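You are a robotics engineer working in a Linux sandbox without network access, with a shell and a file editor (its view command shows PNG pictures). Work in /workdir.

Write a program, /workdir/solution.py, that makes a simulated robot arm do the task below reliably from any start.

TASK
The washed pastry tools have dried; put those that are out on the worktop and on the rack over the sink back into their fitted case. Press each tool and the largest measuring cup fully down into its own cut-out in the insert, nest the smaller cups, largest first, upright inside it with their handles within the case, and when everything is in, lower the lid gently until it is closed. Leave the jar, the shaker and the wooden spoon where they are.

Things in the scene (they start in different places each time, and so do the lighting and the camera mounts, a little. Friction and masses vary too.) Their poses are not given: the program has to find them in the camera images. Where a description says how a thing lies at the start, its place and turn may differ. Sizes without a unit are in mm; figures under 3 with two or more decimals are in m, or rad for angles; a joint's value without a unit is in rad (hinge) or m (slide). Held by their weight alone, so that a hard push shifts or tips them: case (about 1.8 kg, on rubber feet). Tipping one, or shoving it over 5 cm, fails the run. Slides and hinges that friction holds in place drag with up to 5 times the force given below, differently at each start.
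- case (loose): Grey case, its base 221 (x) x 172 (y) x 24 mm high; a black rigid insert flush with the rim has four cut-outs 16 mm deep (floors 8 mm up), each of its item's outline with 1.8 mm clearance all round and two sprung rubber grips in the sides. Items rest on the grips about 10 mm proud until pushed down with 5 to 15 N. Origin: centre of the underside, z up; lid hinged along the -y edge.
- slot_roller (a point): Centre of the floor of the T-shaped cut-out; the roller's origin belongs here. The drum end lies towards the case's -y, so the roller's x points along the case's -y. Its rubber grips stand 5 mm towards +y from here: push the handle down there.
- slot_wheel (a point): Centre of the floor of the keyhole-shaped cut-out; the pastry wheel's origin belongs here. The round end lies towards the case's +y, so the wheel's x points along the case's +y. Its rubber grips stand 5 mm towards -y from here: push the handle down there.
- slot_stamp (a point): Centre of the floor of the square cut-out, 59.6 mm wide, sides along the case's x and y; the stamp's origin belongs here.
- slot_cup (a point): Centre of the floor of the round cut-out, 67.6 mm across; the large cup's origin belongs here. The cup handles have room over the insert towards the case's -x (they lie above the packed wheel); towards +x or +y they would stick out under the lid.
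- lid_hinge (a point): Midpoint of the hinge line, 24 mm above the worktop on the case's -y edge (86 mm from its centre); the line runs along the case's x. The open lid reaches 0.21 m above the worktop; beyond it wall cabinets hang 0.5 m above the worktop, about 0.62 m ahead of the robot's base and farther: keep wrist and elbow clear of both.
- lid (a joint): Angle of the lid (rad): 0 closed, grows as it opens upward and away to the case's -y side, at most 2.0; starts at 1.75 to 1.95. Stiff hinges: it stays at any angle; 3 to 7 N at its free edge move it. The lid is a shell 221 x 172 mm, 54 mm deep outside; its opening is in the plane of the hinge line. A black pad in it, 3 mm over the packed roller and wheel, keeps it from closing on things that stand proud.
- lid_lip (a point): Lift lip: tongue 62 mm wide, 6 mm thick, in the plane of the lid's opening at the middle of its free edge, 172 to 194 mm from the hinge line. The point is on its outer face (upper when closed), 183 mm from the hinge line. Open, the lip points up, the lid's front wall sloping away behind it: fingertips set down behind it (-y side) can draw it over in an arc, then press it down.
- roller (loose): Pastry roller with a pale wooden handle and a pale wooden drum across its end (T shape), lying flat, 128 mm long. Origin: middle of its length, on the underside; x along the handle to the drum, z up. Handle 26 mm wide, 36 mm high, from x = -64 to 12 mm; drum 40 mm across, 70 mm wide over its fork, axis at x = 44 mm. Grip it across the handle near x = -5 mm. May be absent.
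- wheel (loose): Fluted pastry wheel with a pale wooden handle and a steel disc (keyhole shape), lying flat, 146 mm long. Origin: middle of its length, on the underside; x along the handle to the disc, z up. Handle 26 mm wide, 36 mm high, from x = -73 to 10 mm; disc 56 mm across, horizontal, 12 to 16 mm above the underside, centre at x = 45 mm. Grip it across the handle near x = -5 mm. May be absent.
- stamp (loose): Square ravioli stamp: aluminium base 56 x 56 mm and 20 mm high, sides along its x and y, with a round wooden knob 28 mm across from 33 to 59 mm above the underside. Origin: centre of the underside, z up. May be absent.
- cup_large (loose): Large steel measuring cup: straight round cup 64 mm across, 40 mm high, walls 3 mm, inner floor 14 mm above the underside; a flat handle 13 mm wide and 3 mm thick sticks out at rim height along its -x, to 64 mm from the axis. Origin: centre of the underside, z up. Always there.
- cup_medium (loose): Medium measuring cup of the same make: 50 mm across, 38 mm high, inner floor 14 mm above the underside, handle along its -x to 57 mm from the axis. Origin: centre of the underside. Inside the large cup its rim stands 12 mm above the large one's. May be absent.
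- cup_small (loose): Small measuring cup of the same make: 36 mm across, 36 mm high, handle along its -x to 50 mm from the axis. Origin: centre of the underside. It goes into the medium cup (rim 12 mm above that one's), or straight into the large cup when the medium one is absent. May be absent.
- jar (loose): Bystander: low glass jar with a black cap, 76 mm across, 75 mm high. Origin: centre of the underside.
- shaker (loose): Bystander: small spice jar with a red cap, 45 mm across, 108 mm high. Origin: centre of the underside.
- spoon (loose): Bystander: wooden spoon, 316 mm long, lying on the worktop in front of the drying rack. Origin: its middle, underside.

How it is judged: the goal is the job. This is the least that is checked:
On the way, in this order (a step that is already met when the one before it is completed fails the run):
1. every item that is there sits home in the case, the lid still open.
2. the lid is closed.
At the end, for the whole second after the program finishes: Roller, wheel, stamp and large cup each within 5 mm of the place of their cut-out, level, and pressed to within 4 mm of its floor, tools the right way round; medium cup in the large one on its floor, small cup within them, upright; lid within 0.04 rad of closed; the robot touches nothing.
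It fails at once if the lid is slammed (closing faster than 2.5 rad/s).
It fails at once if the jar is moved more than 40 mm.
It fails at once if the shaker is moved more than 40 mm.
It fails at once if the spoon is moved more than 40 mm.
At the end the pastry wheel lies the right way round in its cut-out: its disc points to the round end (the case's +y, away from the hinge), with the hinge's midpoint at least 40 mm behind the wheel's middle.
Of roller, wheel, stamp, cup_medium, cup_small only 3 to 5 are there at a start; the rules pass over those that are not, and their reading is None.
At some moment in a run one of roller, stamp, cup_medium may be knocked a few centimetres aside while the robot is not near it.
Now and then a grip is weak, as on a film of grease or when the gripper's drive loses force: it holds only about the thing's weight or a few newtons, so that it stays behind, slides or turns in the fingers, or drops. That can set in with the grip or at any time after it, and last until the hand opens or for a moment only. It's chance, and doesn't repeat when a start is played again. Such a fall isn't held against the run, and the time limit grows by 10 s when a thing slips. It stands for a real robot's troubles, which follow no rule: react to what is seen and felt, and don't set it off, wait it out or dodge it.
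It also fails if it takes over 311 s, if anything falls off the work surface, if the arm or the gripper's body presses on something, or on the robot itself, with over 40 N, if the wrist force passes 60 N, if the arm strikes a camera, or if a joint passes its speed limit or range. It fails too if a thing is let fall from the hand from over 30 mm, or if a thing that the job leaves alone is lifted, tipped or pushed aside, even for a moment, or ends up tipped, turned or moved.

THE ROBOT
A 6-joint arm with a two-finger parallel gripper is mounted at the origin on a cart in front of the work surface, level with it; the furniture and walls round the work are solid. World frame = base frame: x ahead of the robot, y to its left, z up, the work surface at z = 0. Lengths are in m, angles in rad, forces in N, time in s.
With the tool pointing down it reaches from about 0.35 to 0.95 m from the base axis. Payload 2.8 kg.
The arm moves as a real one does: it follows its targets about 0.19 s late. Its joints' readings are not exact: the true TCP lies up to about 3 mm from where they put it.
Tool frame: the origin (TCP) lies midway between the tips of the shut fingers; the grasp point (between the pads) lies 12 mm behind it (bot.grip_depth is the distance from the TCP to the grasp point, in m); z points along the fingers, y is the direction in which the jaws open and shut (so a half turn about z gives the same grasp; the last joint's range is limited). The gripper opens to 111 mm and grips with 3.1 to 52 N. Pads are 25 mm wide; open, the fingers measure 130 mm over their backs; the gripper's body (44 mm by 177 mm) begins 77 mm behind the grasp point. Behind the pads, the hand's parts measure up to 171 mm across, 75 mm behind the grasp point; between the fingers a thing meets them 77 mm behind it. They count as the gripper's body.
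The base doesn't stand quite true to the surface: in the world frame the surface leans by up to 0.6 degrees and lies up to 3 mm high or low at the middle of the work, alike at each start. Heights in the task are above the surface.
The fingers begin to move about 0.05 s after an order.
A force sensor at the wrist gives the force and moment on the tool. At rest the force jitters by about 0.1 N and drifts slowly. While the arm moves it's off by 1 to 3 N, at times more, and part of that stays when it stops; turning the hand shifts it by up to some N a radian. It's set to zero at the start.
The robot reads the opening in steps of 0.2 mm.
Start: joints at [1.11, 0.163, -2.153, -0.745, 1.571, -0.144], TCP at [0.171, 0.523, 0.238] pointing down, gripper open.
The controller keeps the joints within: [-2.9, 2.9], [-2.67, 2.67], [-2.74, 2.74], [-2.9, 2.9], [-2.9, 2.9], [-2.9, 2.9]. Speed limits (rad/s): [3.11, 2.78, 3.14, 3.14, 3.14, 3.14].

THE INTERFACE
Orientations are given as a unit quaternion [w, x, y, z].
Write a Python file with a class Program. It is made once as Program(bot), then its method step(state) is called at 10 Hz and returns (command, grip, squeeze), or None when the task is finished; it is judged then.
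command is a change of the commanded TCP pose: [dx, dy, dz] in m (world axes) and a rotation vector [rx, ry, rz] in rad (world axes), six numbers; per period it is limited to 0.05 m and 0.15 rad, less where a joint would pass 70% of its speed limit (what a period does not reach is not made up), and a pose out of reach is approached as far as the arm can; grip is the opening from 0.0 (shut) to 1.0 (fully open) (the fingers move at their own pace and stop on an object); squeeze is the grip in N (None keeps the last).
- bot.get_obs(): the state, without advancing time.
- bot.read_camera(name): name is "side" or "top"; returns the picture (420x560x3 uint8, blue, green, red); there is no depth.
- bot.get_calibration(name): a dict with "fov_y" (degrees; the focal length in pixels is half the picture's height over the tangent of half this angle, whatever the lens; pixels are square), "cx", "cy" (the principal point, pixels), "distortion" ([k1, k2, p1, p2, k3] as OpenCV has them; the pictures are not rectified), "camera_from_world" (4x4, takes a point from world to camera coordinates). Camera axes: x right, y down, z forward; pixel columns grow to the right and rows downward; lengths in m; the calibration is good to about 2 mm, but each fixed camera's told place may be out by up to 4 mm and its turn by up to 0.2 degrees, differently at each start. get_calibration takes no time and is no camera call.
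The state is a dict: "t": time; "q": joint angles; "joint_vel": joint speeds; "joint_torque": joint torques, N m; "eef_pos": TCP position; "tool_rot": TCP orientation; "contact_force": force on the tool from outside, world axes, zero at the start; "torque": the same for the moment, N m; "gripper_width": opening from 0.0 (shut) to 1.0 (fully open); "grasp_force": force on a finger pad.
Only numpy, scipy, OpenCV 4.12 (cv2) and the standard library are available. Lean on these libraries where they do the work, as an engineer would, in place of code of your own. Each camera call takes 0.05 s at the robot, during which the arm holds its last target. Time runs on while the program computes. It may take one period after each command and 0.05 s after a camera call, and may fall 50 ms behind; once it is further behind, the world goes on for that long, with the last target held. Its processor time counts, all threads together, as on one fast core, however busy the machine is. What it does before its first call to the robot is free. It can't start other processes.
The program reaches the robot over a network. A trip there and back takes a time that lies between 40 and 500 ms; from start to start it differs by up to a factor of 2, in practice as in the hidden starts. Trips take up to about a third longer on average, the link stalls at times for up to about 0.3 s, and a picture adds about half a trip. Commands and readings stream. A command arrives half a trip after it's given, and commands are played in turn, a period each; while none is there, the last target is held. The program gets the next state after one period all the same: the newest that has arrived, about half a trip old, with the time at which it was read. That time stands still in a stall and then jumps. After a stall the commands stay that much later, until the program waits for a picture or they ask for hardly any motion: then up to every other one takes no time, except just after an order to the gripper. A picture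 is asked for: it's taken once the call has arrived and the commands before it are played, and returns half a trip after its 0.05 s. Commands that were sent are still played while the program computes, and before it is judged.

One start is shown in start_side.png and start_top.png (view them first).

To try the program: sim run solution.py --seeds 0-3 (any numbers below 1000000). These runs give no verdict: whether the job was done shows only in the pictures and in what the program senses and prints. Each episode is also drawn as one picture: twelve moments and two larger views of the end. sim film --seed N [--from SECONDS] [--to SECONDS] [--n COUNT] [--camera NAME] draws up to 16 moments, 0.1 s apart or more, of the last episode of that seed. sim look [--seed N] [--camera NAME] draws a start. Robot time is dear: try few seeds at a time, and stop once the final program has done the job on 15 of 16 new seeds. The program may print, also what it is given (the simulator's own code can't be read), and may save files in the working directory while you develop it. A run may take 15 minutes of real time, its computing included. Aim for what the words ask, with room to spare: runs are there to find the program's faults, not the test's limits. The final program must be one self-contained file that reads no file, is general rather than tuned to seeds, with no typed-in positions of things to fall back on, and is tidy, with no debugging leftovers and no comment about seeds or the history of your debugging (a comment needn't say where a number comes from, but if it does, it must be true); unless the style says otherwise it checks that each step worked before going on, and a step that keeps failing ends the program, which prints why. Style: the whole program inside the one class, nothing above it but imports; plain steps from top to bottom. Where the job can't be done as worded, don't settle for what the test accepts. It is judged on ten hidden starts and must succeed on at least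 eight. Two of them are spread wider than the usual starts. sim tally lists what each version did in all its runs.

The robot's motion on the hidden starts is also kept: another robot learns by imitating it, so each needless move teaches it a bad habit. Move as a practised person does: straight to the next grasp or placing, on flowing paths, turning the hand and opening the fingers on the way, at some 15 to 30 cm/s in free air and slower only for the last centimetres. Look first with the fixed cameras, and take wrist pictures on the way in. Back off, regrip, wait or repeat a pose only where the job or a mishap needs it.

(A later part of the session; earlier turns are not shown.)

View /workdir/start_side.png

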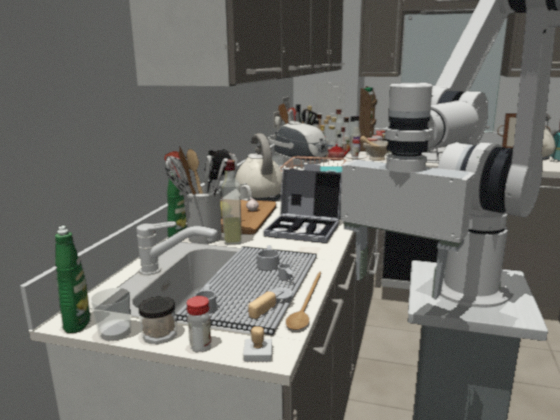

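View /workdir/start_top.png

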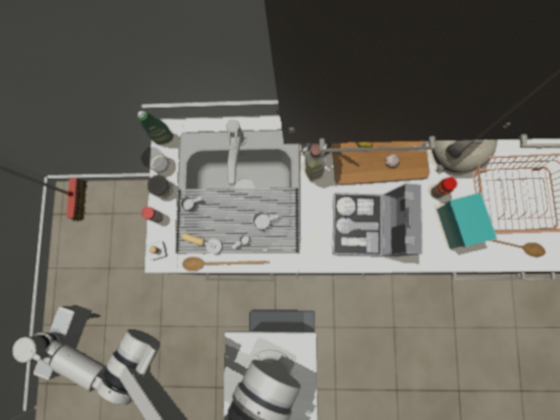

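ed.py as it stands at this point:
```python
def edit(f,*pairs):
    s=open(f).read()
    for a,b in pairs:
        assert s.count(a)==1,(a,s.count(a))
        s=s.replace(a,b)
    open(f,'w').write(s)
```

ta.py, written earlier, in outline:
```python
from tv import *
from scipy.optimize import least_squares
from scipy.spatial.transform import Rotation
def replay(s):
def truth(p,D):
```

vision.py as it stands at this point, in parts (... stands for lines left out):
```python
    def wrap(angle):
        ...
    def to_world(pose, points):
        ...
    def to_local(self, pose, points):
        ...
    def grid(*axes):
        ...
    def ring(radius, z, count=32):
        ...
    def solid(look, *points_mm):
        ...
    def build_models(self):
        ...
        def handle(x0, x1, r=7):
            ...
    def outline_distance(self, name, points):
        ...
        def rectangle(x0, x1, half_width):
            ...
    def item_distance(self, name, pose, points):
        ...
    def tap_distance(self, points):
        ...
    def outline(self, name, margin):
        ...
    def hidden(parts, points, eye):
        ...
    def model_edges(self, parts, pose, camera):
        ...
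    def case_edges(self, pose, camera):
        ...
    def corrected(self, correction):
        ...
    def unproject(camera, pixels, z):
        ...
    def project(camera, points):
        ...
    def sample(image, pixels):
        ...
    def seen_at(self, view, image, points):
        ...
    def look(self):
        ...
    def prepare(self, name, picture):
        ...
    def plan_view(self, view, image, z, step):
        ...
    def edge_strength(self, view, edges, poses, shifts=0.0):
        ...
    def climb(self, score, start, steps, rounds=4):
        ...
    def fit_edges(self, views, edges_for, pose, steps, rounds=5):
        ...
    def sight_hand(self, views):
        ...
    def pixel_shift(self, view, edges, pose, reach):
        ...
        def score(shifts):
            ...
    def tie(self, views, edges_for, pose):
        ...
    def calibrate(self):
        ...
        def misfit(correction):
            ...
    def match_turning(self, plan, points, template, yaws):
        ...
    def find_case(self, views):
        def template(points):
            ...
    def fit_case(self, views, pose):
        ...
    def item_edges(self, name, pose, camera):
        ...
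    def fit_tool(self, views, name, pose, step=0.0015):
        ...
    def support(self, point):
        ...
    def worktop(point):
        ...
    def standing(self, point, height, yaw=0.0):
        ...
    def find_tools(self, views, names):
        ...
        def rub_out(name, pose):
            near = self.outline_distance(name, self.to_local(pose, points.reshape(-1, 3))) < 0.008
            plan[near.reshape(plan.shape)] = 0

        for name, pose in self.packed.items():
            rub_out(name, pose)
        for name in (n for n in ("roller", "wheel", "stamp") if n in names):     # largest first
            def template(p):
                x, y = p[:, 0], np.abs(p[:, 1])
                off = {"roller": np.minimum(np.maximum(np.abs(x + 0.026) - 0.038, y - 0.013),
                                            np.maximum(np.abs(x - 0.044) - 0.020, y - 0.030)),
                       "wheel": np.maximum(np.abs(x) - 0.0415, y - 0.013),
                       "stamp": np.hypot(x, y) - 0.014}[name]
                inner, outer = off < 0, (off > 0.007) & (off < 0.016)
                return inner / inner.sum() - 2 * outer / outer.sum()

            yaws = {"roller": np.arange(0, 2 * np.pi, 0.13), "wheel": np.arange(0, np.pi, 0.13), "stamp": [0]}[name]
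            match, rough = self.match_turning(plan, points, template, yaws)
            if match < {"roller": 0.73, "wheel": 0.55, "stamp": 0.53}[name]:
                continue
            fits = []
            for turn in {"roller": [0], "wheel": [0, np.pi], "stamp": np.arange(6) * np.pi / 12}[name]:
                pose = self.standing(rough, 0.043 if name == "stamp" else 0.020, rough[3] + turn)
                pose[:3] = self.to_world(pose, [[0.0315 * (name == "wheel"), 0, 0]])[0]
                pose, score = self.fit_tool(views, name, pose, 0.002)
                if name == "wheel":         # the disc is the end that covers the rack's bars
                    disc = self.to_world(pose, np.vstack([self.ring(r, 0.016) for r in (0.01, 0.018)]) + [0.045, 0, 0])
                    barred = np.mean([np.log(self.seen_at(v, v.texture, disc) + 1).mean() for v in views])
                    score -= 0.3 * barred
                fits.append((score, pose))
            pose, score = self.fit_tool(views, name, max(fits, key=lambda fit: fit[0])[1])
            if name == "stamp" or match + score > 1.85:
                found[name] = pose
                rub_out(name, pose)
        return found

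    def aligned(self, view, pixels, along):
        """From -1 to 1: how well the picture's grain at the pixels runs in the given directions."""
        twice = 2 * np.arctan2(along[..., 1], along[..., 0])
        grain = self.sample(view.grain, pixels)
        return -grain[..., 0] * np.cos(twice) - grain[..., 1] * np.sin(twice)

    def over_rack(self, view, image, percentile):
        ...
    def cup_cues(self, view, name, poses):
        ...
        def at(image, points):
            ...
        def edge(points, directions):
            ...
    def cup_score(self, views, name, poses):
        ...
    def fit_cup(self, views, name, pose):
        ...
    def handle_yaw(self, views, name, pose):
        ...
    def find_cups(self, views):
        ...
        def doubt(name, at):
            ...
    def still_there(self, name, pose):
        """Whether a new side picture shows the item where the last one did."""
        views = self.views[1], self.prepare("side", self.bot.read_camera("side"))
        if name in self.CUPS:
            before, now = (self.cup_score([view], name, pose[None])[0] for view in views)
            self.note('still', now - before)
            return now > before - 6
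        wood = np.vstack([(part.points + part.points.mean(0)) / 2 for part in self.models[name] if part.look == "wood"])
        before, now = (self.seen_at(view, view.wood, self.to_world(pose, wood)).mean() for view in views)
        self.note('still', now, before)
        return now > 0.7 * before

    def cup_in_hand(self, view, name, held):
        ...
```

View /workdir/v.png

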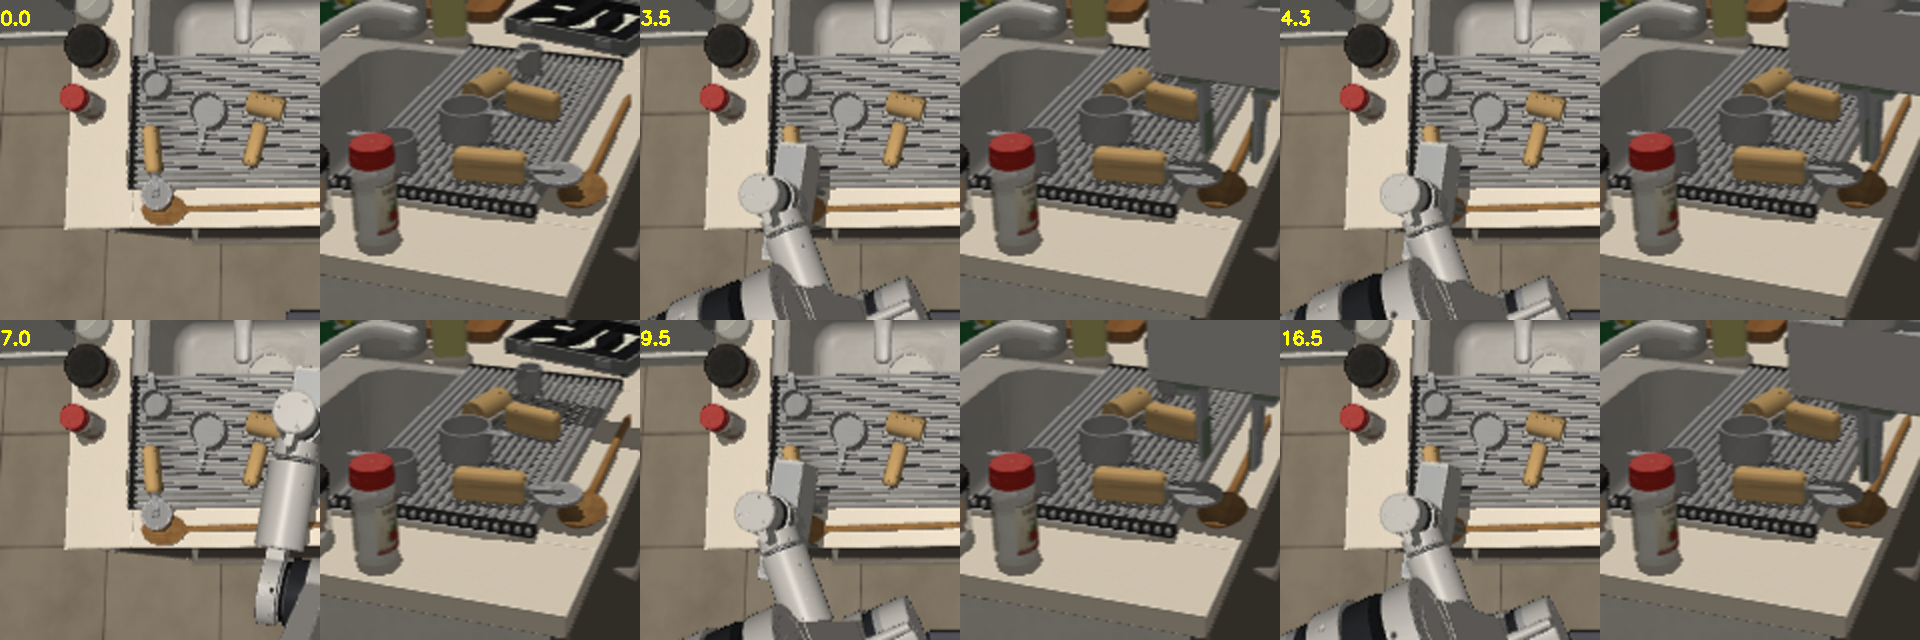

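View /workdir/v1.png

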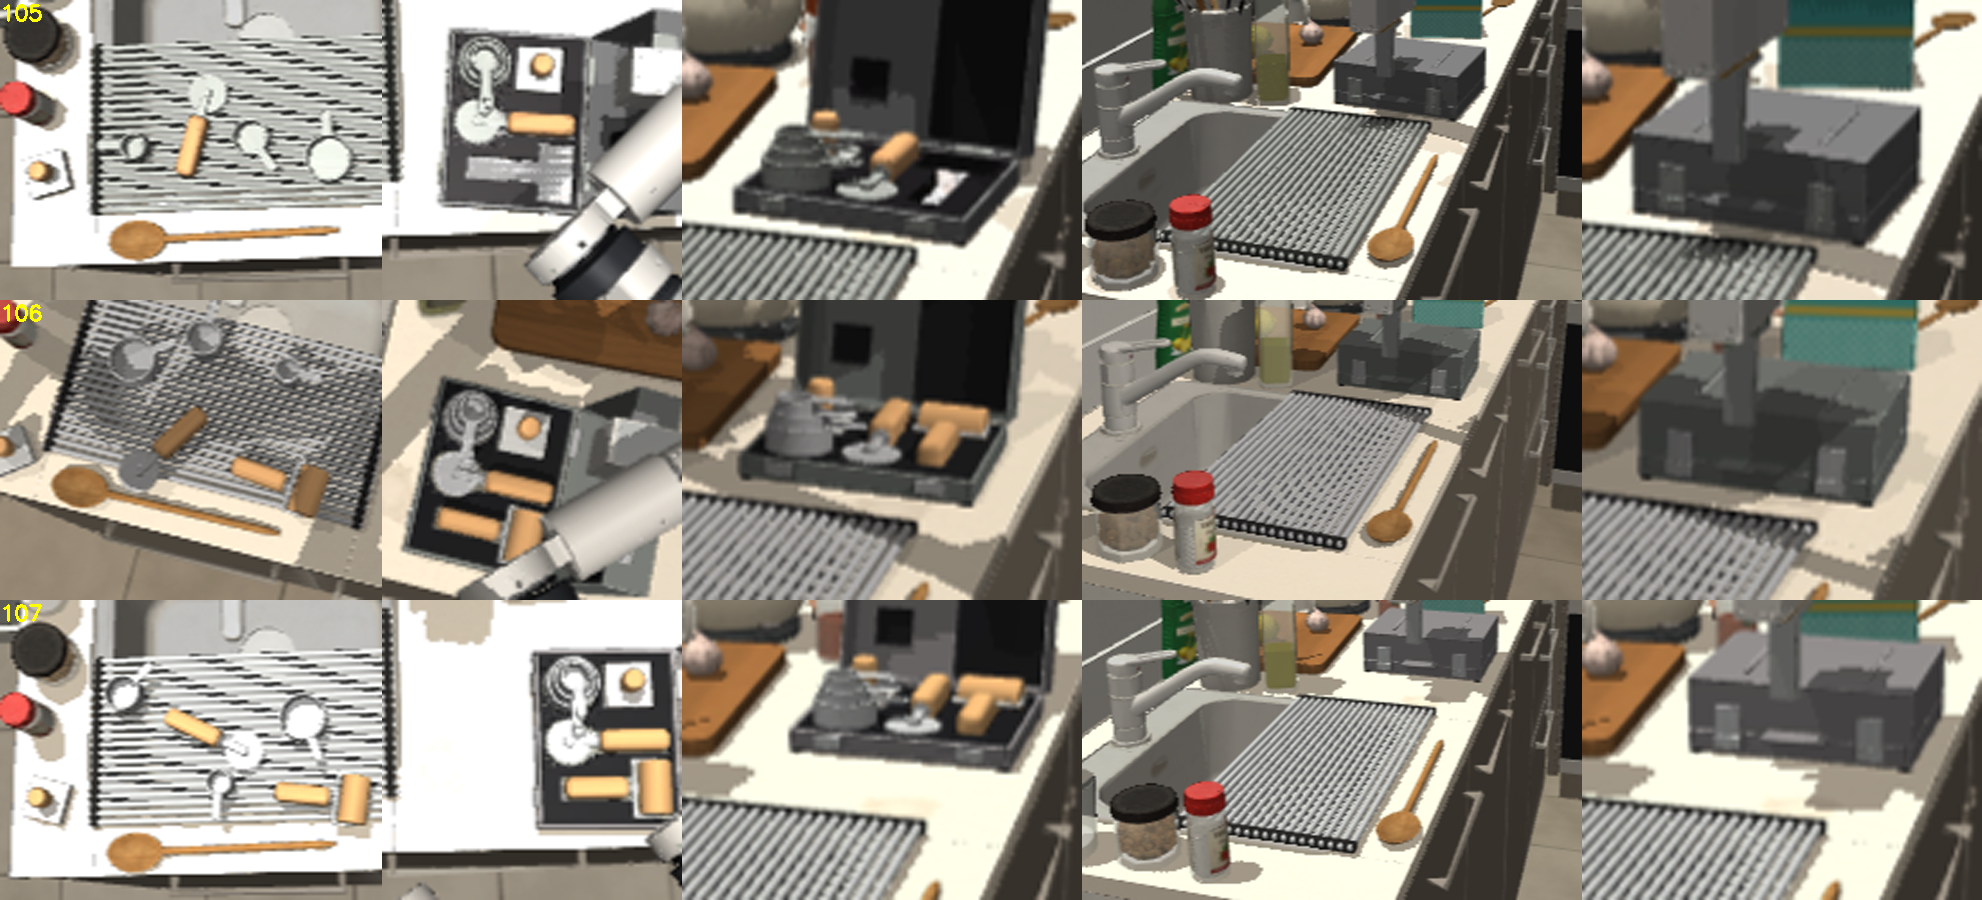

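```bash
cd /workdir && cat grab.py; ls data | head -5; grep -l grab *.py *.sh
```

```text
import numpy as np, cv2, pickle, time, os
class Program:
    def __init__(s,bot):
        s.bot=bot
    def step(s,st):
        b=s.bot
        d={'st':st,'cal':{n:b.get_calibration(n) for n in('side','top')},'img':{}}
        for n in ('side','top'):
            d['img'][n]=[]
            for i in range(1):
                d['img'][n].append(b.read_camera(n))
        pickle.dump(d,open('data/g_%d.pkl'%time.time_ns(),'wb'))
        return None
cups.pkl
cups2.pkl
h.pkl
run0.pkl
run1.pkl
```

```bash
cd /workdir && for s in 104 106 107 $(seq 200 229); do sim run grab.py --seeds $s >/dev/null; mv data/g_* data/s$s.pkl; done
python3 - <<'E'
from ed import edit
edit('vision.py',
("""            if name == "stamp" or match + score > 1.85:
""","""            if self.is_knob(views, pose) if name == "stamp" else match + score > 1.85:
"""),
("""    def aligned(self""","""    def wood_share(self, view, name, pose):
        \"\"\"How much of a tool's wooden parts the picture shows as wood.\"\"\"
        cores = [(part.points + part.points.mean(0)) / 2 for part in self.models[name] if part.look == "wood"]
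        return self.seen_at(view, view.wood, self.to_world(pose, np.vstack(cores))).mean()

    def is_knob(self, views, pose):
        \"\"\"The stamp's knob stands tall from the side or alone from above; the spoon's bowl does neither.\"\"\"
        around = self.seen_at(views[0], views[0].wood, self.to_world(pose, self.ring(0.030, 0.043, 64)))
        self.note('knob', self.wood_share(views[1], "stamp", pose), around.max())
        return self.wood_share(views[1], "stamp", pose) > 0.8 or around.max() < 0.5

    def aligned(self"""),
("""        wood = np.vstack([(part.points + part.points.mean(0)) / 2 for part in self.models[name] if part.look == "wood"])
        before, now = (self.seen_at(view, view.wood, self.to_world(pose, wood)).mean() for view in views)
""","""        before, now = (self.wood_share(view, name, pose) for view in views)
"""))
E
cat > sv.py <<'E'
from ta import *
from multiprocessing import Pool
def job(s):
    d=load(s);b=B(d);b.read_camera=lambda n:d['img'][n][0];p=P(b);N=[];p.note=lambda *a:N.append(np.round(a[1:],2).tolist());p.survey();c=p.find_cups(p.views)
    o=[]
    for cam,w,h in(('top',170,100),('side',200,118)):
        C=p.camera[cam];m=p.project(C,np.array([.53,.17 if cam=='top' else .2,.02])).round();k=480/w
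        im=cv2.resize(cv2.getRectSubPix(d['img'][cam][0],(w,h),tuple(m)),(480,283),interpolation=cv2.INTER_CUBIC)
        for n,q in ({n:q for n,(q,sc) in c.items() if sc>-2.8}|p.loose).items():
            for u in (p.project(C,p.to_world(q,p.model_edges(p.models[n],q,cam)[0][::2]))-m+[w/2,h/2])*k: cv2.circle(im,tuple(u.astype(int)),0,(0,0,255),-1)
        o.append(im)
    o=np.hstack(o);cv2.putText(o,str(s),(0,20),0,.7,(255,0,0),2)
    return (s,p.case[[0,1,3]],[n for n in p.loose if n in p.TOOLS],{n[4]:round(float(v[1]),1) for n,v in c.items()},np.array(N)),o
if __name__=='__main__':
    with Pool(4) as pl:R=pl.map(job,map(int,sys.argv[1:]))
    for r,_ in R:print(*r)
    o=[r[1] for r in R];sheet(o[:12],2);len(o)>12 and sheet(o[12:24],2,'v1.png');len(o)>24 and sheet(o[24:36],2,'v2.png')
E
python3 sv.py 104 106 107 $(seq 200 229)
```

View /workdir/v.png

View /workdir/v1.png

View /workdir/v2.png

```text
104 [ 0.51 -0.26 -0.25] ['roller', 'wheel'] {'l': 8.7, 's': 6.1, 'm': 4.3} [[0.03 1.13]]
106 [ 0.51 -0.28  0.01] ['roller', 'wheel', 'stamp'] {'m': 1.5, 'l': 1.0, 's': 0.3} [[1. 0.]]
107 [ 0.49 -0.36 -0.02] ['roller', 'wheel', 'stamp'] {'l': 8.1, 's': 5.6, 'm': 5.1} [[1. 0.]]
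200 [ 0.51 -0.31 -0.23] ['roller'] {'l': 8.9, 'm': 8.8, 's': 4.6} []
201 [ 0.5  -0.26 -0.07] ['wheel'] {'l': 7.5, 's': 5.1, 'm': 4.0} []
202 [ 0.53 -0.27 -0.04] ['roller', 'wheel', 'stamp'] {'l': 8.6, 's': 7.6, 'm': 5.0} [[0.99 0.  ]]
203 [ 0.51 -0.32 -0.21] ['roller', 'stamp'] {'s': 5.6, 'l': 4.2, 'm': -4.1} [[1. 0.]]
204 [ 0.52 -0.29 -0.21] ['roller', 'wheel'] {'l': 6.9, 's': 4.7, 'm': 3.8} []
205 [ 0.51 -0.27 -0.22] ['roller', 'wheel', 'stamp'] {'m': 3.9, 's': 1.7, 'l': 0.0} [[1. 0.]]
206 [ 0.52 -0.29 -0.17] ['roller', 'wheel', 'stamp'] {'m': 5.2, 'l': 1.2, 's': -1.7} [[0.99 0.  ]]
207 [ 0.51 -0.34 -0.06] ['roller', 'wheel', 'stamp'] {'l': 5.7, 'm': 5.6, 's': 3.9} [[0.99 0.  ]]
208 [ 0.52 -0.31 -0.09] ['roller'] {'l': 8.0, 'm': 7.1, 's': 6.2} []
209 [ 0.51 -0.33 -0.29] ['roller', 'wheel', 'stamp'] {'l': 10.4, 'm': 9.7, 's': 9.5} [[0.99 0.  ]]
210 [ 0.5  -0.27 -0.1 ] ['roller', 'wheel', 'stamp'] {'l': 9.6, 'm': 7.0, 's': 4.1} [[0.99 0.  ]]
211 [ 0.52 -0.31 -0.13] ['roller', 'wheel', 'stamp'] {'l': 1.8, 'm': 0.1, 's': -1.3} [[1. 0.]]
212 [ 0.49 -0.32  0.01] ['roller', 'wheel', 'stamp'] {'l': 6.3, 'm': 6.2, 's': 4.4} [[1. 0.]]
213 [ 0.5  -0.28 -0.14] ['roller', 'wheel'] {'m': 9.3, 's': 6.9, 'l': 6.2} []
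214 [ 0.52 -0.29  0.04] ['roller', 'wheel', 'stamp'] {'l': 10.6, 's': 7.2, 'm': -4.1} [[0.62 0.  ]]
215 [ 0.48 -0.29  0.03] ['wheel', 'stamp'] {'l': 9.5, 'm': 6.7, 's': -3.5} [[1.  0.3]]
216 [ 0.51 -0.3  -0.07] ['wheel', 'stamp'] {'l': 9.1, 's': 7.2, 'm': -4.8} [[0.97 0.  ]]
217 [ 0.51 -0.29 -0.05] ['roller', 'wheel', 'stamp'] {'m': 9.4, 'l': 8.1, 's': -3.3} [[1. 0.]]
218 [ 0.5  -0.26 -0.06] ['roller', 'wheel', 'stamp'] {'l': 7.9, 'm': 3.9, 's': 1.2} [[1. 0.]]
219 [ 0.52 -0.34 -0.17] ['roller', 'wheel'] {'l': 8.9, 'm': 8.2, 's': -4.8} []
220 [ 0.5  -0.26  0.05] ['roller', 'wheel', 'stamp'] {'l': 7.6, 's': 4.7, 'm': -4.9} [[1. 0.]]
221 [ 0.49 -0.29 -0.04] ['wheel', 'stamp'] {'l': 9.6, 'm': 8.0, 's': -5.3} [[1. 0.]]
222 [ 0.54 -0.32  0.03] ['roller', 'stamp'] {'l': 11.0, 's': 5.1, 'm': -5.6} [[1. 0.]]
223 [ 0.51 -0.35 -0.16] ['roller', 'wheel'] {'m': 5.6, 'l': 3.8, 's': -3.1} []
224 [ 0.49 -0.26 -0.25] ['roller', 'wheel', 'stamp'] {'s': 9.1, 'l': 7.9, 'm': 7.7} [[1. 0.]]
225 [ 0.52 -0.32 -0.21] ['wheel', 'stamp'] {'m': 6.1, 'l': 5.6, 's': 4.9} [[1. 0.]]
226 [ 0.49 -0.33  0.02] ['wheel', 'stamp'] {'l': 8.1, 'm': 7.1, 's': 5.5} [[1. 0.]]
227 [ 0.49 -0.26 -0.16] ['roller', 'stamp'] {'s': 7.1, 'l': 6.0, 'm': -4.1} [[1. 0.]]
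228 [ 0.52 -0.28 -0.19] ['roller', 'wheel', 'stamp'] {'l': 8.9, 'm': 6.8, 's': -2.8} [[0.74 0.  ]]
229 [ 0.49 -0.32 -0.04] ['roller', 'wheel', 'stamp'] {'s': 8.3, 'l': 4.2, 'm': -1.4} [[1.  0.2]]
```

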